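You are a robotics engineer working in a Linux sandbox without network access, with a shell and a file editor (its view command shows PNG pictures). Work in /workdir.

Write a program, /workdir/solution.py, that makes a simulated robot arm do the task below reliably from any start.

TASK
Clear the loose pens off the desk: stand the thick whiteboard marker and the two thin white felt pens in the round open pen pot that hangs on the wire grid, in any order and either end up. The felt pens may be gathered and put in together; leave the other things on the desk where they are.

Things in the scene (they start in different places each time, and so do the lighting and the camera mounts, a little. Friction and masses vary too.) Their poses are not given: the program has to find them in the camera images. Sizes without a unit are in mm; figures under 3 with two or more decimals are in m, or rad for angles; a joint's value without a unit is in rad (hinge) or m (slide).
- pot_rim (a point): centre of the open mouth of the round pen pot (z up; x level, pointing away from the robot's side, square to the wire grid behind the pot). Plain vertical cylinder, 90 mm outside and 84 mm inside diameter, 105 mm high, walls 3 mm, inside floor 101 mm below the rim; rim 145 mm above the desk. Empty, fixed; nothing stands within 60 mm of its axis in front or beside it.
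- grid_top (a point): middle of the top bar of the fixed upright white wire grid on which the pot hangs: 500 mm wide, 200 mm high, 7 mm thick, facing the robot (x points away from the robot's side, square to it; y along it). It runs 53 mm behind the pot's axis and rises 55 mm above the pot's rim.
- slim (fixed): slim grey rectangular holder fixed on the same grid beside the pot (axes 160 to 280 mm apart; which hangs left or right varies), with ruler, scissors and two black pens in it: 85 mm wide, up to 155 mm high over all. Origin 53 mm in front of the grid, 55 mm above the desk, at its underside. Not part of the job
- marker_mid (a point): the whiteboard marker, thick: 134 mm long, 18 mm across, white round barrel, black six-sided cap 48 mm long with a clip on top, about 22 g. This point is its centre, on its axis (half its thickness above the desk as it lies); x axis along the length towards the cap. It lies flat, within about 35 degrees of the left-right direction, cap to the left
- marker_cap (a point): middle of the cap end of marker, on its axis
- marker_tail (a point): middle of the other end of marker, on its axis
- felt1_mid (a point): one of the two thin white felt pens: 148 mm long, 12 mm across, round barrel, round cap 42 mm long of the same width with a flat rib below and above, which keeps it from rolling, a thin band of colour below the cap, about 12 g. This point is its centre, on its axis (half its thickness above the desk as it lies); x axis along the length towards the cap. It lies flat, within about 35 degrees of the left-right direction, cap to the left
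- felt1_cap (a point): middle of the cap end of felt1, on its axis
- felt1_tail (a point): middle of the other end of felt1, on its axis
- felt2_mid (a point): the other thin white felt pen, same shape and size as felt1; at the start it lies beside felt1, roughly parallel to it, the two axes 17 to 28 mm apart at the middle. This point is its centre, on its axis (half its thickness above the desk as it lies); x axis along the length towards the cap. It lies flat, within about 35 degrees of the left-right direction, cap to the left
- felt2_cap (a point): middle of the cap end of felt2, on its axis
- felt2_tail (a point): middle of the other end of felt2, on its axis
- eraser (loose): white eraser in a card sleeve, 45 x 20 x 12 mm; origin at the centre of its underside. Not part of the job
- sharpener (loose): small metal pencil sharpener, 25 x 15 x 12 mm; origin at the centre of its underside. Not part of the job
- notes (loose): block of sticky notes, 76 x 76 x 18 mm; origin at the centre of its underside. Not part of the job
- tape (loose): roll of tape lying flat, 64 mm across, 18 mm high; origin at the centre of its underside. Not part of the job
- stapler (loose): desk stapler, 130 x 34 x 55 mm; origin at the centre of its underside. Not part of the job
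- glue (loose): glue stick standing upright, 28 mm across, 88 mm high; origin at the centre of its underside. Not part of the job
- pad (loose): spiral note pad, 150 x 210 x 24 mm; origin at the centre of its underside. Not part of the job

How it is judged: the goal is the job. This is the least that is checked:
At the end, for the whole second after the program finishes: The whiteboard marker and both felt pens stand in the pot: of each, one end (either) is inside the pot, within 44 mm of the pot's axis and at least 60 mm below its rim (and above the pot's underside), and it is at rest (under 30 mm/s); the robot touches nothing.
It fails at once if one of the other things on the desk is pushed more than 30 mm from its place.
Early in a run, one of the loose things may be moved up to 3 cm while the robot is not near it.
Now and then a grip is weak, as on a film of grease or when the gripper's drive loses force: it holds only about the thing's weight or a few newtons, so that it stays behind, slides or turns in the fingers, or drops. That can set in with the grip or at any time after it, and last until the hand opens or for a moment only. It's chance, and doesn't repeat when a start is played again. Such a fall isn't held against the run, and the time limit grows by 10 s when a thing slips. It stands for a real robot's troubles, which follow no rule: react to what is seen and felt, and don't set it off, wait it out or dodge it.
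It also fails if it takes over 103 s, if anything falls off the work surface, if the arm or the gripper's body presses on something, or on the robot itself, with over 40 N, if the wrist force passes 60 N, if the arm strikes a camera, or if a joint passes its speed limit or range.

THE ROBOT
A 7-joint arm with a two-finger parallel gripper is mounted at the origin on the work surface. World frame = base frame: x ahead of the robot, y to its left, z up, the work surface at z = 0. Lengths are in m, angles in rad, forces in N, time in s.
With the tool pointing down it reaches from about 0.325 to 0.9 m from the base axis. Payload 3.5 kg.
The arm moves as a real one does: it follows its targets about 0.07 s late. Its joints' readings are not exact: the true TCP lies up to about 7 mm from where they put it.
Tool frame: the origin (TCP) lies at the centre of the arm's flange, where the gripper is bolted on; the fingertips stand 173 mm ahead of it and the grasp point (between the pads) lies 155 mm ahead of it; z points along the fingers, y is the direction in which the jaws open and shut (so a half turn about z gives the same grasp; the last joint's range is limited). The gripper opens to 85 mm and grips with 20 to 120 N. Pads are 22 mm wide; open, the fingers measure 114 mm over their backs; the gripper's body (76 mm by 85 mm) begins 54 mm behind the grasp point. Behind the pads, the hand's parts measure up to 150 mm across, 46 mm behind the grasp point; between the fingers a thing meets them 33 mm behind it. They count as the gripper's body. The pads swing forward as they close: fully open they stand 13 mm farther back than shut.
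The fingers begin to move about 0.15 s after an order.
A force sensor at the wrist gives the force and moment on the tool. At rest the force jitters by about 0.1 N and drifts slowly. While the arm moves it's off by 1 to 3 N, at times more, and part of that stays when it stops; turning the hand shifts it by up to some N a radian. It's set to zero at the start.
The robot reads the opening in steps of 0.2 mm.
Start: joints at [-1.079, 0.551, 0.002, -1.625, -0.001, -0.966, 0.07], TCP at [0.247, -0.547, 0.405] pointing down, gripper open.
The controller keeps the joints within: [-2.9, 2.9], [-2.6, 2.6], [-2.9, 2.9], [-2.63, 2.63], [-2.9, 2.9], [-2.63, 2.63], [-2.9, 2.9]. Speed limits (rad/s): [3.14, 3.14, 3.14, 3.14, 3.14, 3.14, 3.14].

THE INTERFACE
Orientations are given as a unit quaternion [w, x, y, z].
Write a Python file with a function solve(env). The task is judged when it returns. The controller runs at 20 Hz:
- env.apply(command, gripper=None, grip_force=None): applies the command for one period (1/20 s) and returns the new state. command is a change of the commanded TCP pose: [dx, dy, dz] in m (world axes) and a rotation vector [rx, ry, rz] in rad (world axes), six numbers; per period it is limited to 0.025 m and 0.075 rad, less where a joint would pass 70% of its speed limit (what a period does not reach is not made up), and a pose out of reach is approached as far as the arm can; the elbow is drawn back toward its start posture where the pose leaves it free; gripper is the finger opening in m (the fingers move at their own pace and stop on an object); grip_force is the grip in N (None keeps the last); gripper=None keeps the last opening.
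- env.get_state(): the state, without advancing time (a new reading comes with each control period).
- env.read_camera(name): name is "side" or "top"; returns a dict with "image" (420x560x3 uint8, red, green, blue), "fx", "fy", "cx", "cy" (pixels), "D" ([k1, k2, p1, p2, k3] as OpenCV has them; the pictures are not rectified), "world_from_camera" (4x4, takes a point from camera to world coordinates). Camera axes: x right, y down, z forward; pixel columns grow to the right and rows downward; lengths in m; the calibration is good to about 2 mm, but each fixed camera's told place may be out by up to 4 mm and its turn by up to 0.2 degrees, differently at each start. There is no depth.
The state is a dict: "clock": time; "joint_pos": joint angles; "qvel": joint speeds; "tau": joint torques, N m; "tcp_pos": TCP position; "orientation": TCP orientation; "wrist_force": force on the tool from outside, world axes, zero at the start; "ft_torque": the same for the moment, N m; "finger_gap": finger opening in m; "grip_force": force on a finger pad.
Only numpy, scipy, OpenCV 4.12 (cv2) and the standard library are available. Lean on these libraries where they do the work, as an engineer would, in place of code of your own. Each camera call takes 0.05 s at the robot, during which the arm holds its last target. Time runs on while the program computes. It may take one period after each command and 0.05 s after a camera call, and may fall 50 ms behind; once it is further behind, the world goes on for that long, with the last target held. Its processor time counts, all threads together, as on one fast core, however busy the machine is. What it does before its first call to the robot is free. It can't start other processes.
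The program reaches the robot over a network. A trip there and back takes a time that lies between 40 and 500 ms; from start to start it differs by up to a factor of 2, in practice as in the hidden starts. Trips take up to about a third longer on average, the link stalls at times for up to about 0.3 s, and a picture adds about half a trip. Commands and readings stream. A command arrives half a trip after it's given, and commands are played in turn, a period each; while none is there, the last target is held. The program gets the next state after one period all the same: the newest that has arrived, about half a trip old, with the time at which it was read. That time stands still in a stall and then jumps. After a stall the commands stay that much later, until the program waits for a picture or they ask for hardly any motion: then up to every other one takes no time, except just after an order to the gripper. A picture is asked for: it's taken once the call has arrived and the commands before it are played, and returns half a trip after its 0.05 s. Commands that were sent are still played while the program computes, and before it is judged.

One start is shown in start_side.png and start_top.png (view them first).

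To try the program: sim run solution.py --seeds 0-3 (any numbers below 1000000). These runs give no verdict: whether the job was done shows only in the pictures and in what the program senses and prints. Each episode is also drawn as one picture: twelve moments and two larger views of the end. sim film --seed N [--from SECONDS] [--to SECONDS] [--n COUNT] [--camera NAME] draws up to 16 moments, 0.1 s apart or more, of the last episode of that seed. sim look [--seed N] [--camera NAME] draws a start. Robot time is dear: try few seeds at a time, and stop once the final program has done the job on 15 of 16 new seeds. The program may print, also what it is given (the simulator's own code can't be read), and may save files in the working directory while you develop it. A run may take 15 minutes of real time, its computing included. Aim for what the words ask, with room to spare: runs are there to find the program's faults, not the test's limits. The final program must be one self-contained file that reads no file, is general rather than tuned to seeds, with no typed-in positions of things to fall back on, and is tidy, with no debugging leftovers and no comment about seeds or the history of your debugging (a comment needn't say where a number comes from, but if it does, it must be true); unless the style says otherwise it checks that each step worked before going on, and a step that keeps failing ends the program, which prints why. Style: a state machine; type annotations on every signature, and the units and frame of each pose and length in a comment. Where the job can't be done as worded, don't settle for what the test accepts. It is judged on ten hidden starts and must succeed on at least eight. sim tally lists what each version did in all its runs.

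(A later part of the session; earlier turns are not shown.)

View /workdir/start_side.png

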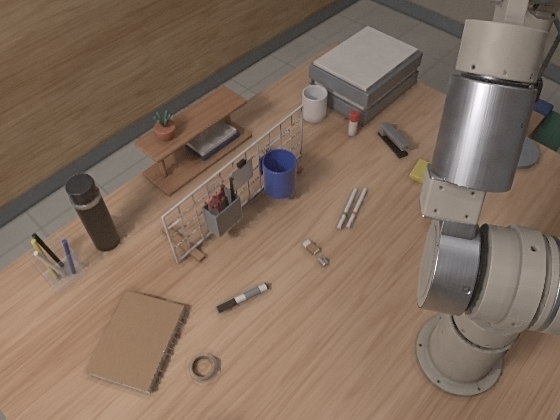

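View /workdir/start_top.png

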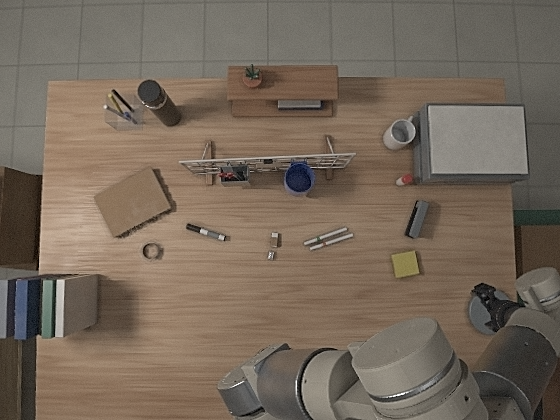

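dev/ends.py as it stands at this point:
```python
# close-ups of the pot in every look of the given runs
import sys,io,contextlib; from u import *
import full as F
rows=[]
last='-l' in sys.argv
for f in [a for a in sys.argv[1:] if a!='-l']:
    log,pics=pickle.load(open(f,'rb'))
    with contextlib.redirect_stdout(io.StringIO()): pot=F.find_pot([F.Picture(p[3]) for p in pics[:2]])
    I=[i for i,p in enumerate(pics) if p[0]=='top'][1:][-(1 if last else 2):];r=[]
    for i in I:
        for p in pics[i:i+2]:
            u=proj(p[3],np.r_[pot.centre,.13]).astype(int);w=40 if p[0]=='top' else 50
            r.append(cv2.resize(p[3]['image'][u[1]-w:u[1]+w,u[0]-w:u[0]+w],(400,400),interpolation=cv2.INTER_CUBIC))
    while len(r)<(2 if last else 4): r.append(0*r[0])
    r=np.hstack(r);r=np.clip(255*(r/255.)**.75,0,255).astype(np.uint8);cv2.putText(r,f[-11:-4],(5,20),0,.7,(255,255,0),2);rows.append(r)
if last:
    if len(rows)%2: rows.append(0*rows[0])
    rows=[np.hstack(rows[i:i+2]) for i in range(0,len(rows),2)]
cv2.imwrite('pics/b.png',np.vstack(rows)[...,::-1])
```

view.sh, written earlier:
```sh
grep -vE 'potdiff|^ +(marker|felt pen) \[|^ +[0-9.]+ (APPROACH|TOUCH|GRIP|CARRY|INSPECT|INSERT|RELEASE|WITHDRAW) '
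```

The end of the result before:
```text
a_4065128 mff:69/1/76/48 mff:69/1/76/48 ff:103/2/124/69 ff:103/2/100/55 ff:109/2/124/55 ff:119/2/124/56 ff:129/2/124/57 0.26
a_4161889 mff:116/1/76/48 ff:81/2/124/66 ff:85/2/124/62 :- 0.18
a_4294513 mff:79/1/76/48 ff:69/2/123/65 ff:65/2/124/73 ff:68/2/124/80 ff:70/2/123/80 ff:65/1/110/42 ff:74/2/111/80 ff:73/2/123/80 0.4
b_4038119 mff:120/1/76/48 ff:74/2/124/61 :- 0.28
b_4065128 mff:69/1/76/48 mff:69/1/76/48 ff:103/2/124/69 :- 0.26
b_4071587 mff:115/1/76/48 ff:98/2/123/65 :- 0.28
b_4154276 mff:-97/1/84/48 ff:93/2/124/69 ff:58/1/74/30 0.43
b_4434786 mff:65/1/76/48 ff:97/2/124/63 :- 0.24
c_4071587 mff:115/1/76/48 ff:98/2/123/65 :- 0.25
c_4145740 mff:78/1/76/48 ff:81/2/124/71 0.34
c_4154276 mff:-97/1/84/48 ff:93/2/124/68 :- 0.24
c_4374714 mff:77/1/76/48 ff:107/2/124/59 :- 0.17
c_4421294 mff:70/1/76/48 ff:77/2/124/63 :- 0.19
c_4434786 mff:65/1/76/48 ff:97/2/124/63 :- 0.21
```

```bash
cd /workdir; sed -i 's/potdiff|/potdiff|grid |sticks|printed|drawn|LOOK|VERIFY|/' dev/view.sh; sim run dev/trial.py --seeds 9 > out3.txt; sim run dev/trial.py --seeds 6 >> out3.txt; sim run dev/trial.py --seeds 20-25 >> out3.txt; sh dev/view.sh < out3.txt; for t in $(grep ' tag ' out3.txt | awk '{print $2}'); do cp data/run_$t.pkl data/d_$t.pkl; done; python3 dev/ends.py -l $(grep ' tag ' out3.txt | awk '{print "data/d_"$2".pkl"}')
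```

View /workdir/pics/b.png

```text
seed 9: ran (62.82 s, 1.05 s of it while the program computed)
  peaks (forces smoothed over 0.04 s; joint_speed as a share of its limit): {'wrist_N': 20.62, 'joint_speed': 0.46}
        filled 0.0
        grasp [0.483 0.261 0.009] 78.0 0.048 1 0.076
        desk at -0.0009
        hold [62. 59.] 0.071 -0.01 13.0 3.3 expected 65.0 0.076
        release [-0.016  0.002 -0.043] [62. 50.]
        met None 0.108 0.016724
        filled 0.175
        grasp [ 0.47  -0.158  0.006] 81.0 0.071 2 0.124
        desk at -0.0
    35.5 s: the felt pen slipped out of the fingers
        filled 0.172
        grasp [ 0.472 -0.158  0.006] 80.0 0.059 2 0.124
        desk at -0.0003
        hold [68. 66.] 0.12 -0.012 19.6 1.5 expected 68.0 0.124
        release [-0.016 -0.005 -0.06 ] [62. 53.]
        met None 0.125 0.023052
        filled 0.402
    The marker and both felt pens are in the pot.
    tag 4145740
1 run
seed 6: ran (48.18 s, 0.87 s of it while the program computed)
  peaks (forces smoothed over 0.04 s; joint_speed as a share of its limit): {'wrist_N': 25.1, 'joint_speed': 0.49}
        filled 0.0
        grasp [0.487 0.242 0.009] 65.0 0.048 1 0.076
        desk at -0.001
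        hold [62. 62.] 0.077 0.0 17.3 1.4 expected 65.0 0.076
        release [-0.016  0.002 -0.043] [61. 50.]
        met None 0.108 0.016724
        filled 0.137
        grasp [ 0.434 -0.123  0.006] 97.0 0.063 2 0.124
        desk at 0.0002
        hold [74. 74.] 0.136 -0.002 30.5 0.5 expected 78.0 0.124
        release [-0.02   0.001 -0.06 ] [61. 60.]
        met None 0.125 0.022373999999999998
        filled 0.348
    The marker and both felt pens are in the pot.
    tag 4434786
1 run
seed 20: ran (48.61 s, 0.74 s of it while the program computed)
  peaks (forces smoothed over 0.04 s; joint_speed as a share of its limit): {'wrist_N': 24.01, 'joint_speed': 0.45}
        filled 0.0
        grasp [0.443 0.16  0.009] 108.0 0.048 1 0.076
        desk at -0.0005
        hold [62. 64.] 0.109 0.0 17.6 -0.0 expected 65.0 0.076
        release [-0.017 -0.003 -0.06 ] [59. 50.]
        met None 0.125 0.019209999999999998
        filled 0.321
        grasp [ 0.432 -0.168  0.006] 89.0 0.065 2 0.124
        desk at 0.0001
        hold [74. 74.] 0.122 -0.004 30.7 1.0 expected 76.0 0.124
        release [-0.017 -0.004 -0.06 ] [59. 60.]
        met None 0.125 0.022373999999999998
        filled 0.573
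    The marker and both felt pens are in the pot.
    tag 4377965
seed 21: ran (66.36 s, 1.49 s of it while the program computed)
  peaks (forces smoothed over 0.04 s; joint_speed as a share of its limit): {'wrist_N': 21.0, 'joint_speed': 0.48}
        filled 0.0
        grasp [ 0.45  -0.145  0.009] 73.0 0.048 1 0.076
        desk at 0.0164
    5.8 s: the fingers did not meet the desk where it should be
        filled 0.0
        grasp [ 0.467 -0.17   0.009] 73.0 0.048 1 0.076
        desk at -0.0004
        hold [64. 62.] 0.087 0.0 19.7 1.0 expected 65.0 0.076
        release [-0.016  0.002 -0.043] [66. 50.]
        met None 0.108 0.016724
        filled 0.173
        grasp [0.442 0.293 0.006] 86.0 0.062 2 0.124
        desk at -0.0008
    39.1 s: the felt pen slipped out of the fingers
        filled 0.173
        grasp [0.442 0.292 0.006] 86.0 0.059 2 0.124
        desk at -0.0008
        hold [64. 63.] 0.136 -0.008 27.8 1.9 expected 65.0 0.124
        release [-0.02   0.001 -0.06 ] [66. 50.]
        met None 0.125 0.0226
        filled 0.271
    The marker and both felt pens are in the pot.
    tag 4373748
seed 22: ran (67.22 s, 1.01 s of it while the program computed)
  peaks (forces smoothed over 0.04 s; joint_speed as a share of its limit): {'wrist_N': 17.81, 'joint_speed': 0.54}
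        filled 0.0
        grasp [ 0.441 -0.233  0.009] -96.0 0.048 1 0.084
        desk at -0.0016
        hold [66. 63.] 0.081 0.0 17.4 0.8 expected 65.0 0.084
        release [-0.016 -0.002 -0.051] [61. 50.]
        met None 0.116 0.016724
        filled 0.273
        grasp [0.447 0.218 0.006] 86.0 0.061 2 0.124
        desk at -0.0006
    38.6 s: the felt pen slipped out of the fingers
        filled 0.272
        grasp [0.468 0.109 0.006] 45.0 0.08 2 0.116
        desk at -0.0007
        hold [64. 61.] 0.142 0.0 23.4 -0.4 expected 65.0 0.116
        release [-0.013 -0.01  -0.054] [61. 50.]
        met None 0.119 0.0226
        filled 0.441
    The marker and both felt pens are in the pot.
    tag 4113154
seed 23: ran (61.28 s, 0.88 s of it while the program computed)
  peaks (forces smoothed over 0.04 s; joint_speed as a share of its limit): {'wrist_N': 21.38, 'joint_speed': 0.42}
        filled 0.0
        grasp [0.458 0.187 0.009] 93.0 0.048 1 0.076
        desk at -0.0008
        hold [64. 64.] 0.115 0.0 23.4 0.2 expected 65.0 0.076
        release [-0.016  0.003 -0.06 ] [44. 50.]
        met None 0.125 0.019209999999999998
        filled 0.316
        grasp [ 0.477 -0.135  0.006] 69.0 0.067 2 0.124
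        desk at -0.0003
    32.3 s: the felt pen slipped out of the fingers
        filled 0.318
        grasp [ 0.476 -0.135  0.006] 69.0 0.066 2 0.124
        desk at -0.0003
        hold [62. 61.] 0.124 0.0 27.5 -0.4 expected 65.0 0.124
        release [-0.018 -0.002 -0.06 ] [44. 50.]
        met None 0.125 0.023052
        filled 0.496
    The marker and both felt pens are in the pot.
    tag 4285108
seed 24: ran (43.96 s, 0.84 s of it while the program computed)
  peaks (forces smoothed over 0.04 s; joint_speed as a share of its limit): {'wrist_N': 22.29, 'joint_speed': 0.41}
        filled 0.0
        grasp [0.442 0.241 0.009] 67.0 0.048 1 0.076
        desk at -0.001
        hold [64. 64.] 0.095 0.0 21.7 -0.4 expected 65.0 0.076
        release [-0.016  0.003 -0.06 ] [43. 50.]
        met None 0.125 0.019209999999999998
        filled 0.336
        grasp [ 0.44  -0.164  0.006] 94.0 0.062 2 0.124
        desk at 0.0002
        hold [76. 75.] 0.118 0.0 25.3 -0.4 expected 79.0 0.124
        release [-0.02  -0.002 -0.06 ] [43. 60.]
        met None 0.125 0.022373999999999998
        filled 0.529
    The marker and both felt pens are in the pot.
    tag 4284312
seed 25: ran (47.34 s, 0.87 s of it while the program computed)
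  peaks (forces smoothed over 0.04 s; joint_speed as a share of its limit): {'wrist_N': 23.3, 'joint_speed': 0.36}
        filled 0.0
        grasp [0.474 0.174 0.009] 96.0 0.048 1 0.076
        desk at -0.0008
        hold [60. 64.] 0.075 0.0 16.5 0.3 expected 65.0 0.076
        release [-0.017  0.003 -0.043] [35. 50.]
        met None 0.108 0.01695
        filled 0.049
        grasp [ 0.468 -0.175  0.006] 84.0 0.065 2 0.124
        desk at -0.0001
        hold [72. 71.] 0.126 -0.008 25.1 0.9 expected 72.0 0.124
        release [-0.018 -0.    -0.06 ] [35. 57.]
        met None 0.125 0.022373999999999998
        filled 0.182
    The marker and both felt pens are in the pot.
    tag 4136194
6 run
```

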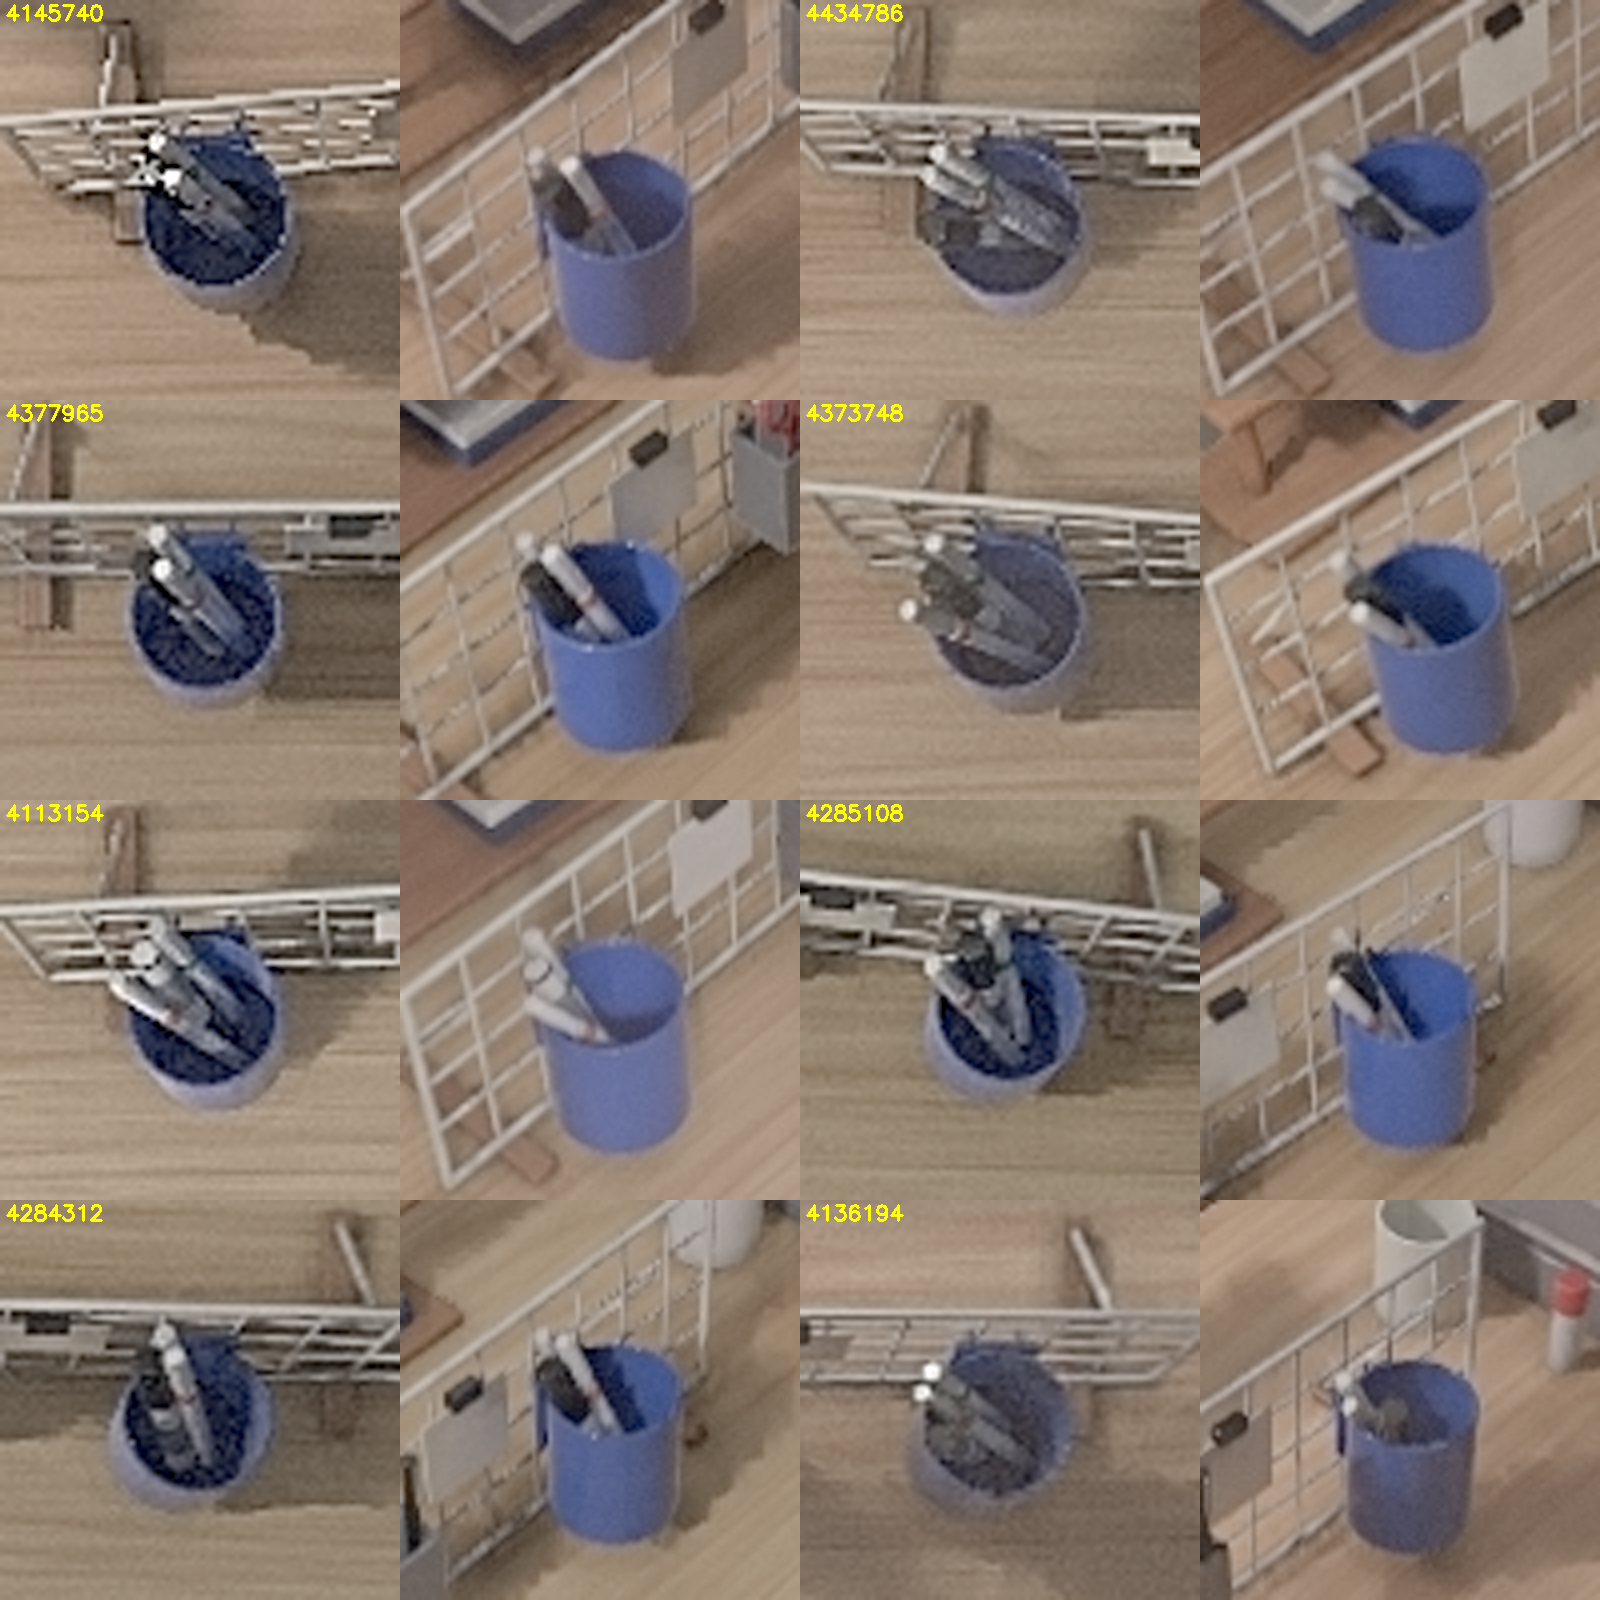

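```bash
cd /workdir; grep potdiff out3.txt; cat > dev/t5.py <<'E'
import pickle,glob,numpy as np,sys
for f in sorted(glob.glob(sys.argv[1])):
    log,pics=pickle.load(open(f,'rb'))
    for i,(c,g,s) in enumerate(log):
        if g==0.0:
            pre=[x[2] for x in log[i-45:i]];fz=np.array([x['wrist_force'][2] for x in pre]);k=np.argmax(fz>np.median(fz)+5)
            S=[x[2] for x in log[i+8:i+130]];j=next(n for n,x in enumerate(S) if x['grip_force']>5 or x['finger_gap']<.002)
            S=S[j+3:];z0=S[0]['tcp_pos'][2]
            if S[0]['finger_gap']<.0205 : continue
            lost=[n for n,x in enumerate(S) if x['finger_gap']<.005]
            from full import pad_setback
            print(f[5:-4],round(s['clock'],1),'clear %.1f'%((z0-pre[k]['tcp_pos'][2]-pad_setback(s['finger_gap'])*.93)*1e3),'f %.1f'%(S[3]['wrist_force'][2]-s['wrist_force'][2]),'gap %.1f'%(S[0]['finger_gap']*1e3),'minF %.0f'%min(x['grip_force'] for x in S[:lost[0]-5 if lost else 999]),
              ' '.join('%.0f/%.1f/%.0f'%((x['tcp_pos'][2]-z0)*1e3,x['finger_gap']*1e3,x['grip_force']) for x in S[max(lost[0]-12,0):lost[0]]) if lost else '')
E
python3 dev/t5.py 'data/[bcd]_*.pkl'
```

```text
    potdiff [ 0.0138 -0.0035] 0.7745761
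    potdiff [0.0062 0.0052] 0.7521141
    potdiff [-0.0006 -0.0008] 0.81642884
    potdiff [0.0212 0.01  ] 0.5797904
    potdiff [0.0077 0.0009] 0.80668676
    potdiff [ 0.0066 -0.0079] 0.8764509
    potdiff [-0.0025  0.0052] 0.8322715
    potdiff [ 0.0021 -0.0128] 0.7363796
b_4038119 28.9 clear -0.3 f 3.3 gap 22.4 minF 25 
b_4065128 35.3 clear -0.4 f 3.2 gap 22.4 minF 24 
b_4071587 30.3 clear 0.5 f 2.1 gap 22.6 minF 24 
b_4154276 30.7 clear 0.1 f 1.5 gap 22.4 minF 24 
b_4434786 29.8 clear 0.4 f 3.0 gap 22.6 minF 24 
c_4071587 30.6 clear -0.0 f 7.1 gap 22.6 minF 24 
c_4154276 32.2 clear -0.1 f 1.6 gap 22.4 minF 24 
c_4374714 30.9 clear -0.1 f 6.8 gap 22.6 minF 24 
c_4421294 33.3 clear 0.5 f 2.8 gap 22.4 minF 24 
c_4434786 31.2 clear 0.7 f 2.9 gap 22.6 minF 24 
d_4113154 34.6 clear 1.2 f 5.5 gap 22.4 minF 24 189/21.2/25 202/21.2/25 208/21.2/25 216/21.2/25 221/21.2/25 227/21.2/25 238/21.2/25 244/21.2/25 250/21.2/24 255/20.6/23 257/15.4/0 260/7.2/0
d_4113154 50.9 clear 0.4 f -0.5 gap 22.6 minF 28 
d_4136194 30.2 clear 1.1 f 2.5 gap 22.4 minF 24 
d_4145740 33.0 clear 1.1 f 2.9 gap 22.4 minF 24 -0/22.4/25 -0/22.4/25 -0/22.4/25 -0/22.4/25 -0/22.4/25 -0/22.4/24 0/22.4/24 2/22.1/24 4/21.5/24 8/21.0/24 12/14.9/0 16/6.8/0
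d_4145740 46.0 clear 0.8 f -0.5 gap 23.1 minF 28 
d_4284312 28.6 clear 1.4 f 2.2 gap 22.4 minF 25 
d_4285108 30.3 clear 1.0 f 3.4 gap 22.4 minF 24 -0/22.4/24 -0/22.4/25 -0/22.4/25 -0/22.4/25 -0/22.4/25 -0/22.4/24 0/22.4/24 1/22.4/24 3/21.9/24 5/21.5/24 11/20.1/18 15/12.0/0
d_4285108 44.7 clear 1.3 f 5.7 gap 23.1 minF 24 
d_4373748 37.2 clear 1.3 f 5.5 gap 22.4 minF 24 -0/22.4/25 -0/22.4/25 -0/22.4/25 -0/22.4/25 -0/22.4/25 -0/22.4/25 0/22.4/24 1/22.1/24 2/21.9/24 7/21.0/24 12/16.5/0 16/8.6/0
d_4373748 50.7 clear 1.6 f 6.3 gap 23.5 minF 24 
d_4377965 32.0 clear 1.3 f 2.4 gap 22.4 minF 25 
d_4434786 32.2 clear 1.3 f 3.6 gap 22.4 minF 25
```

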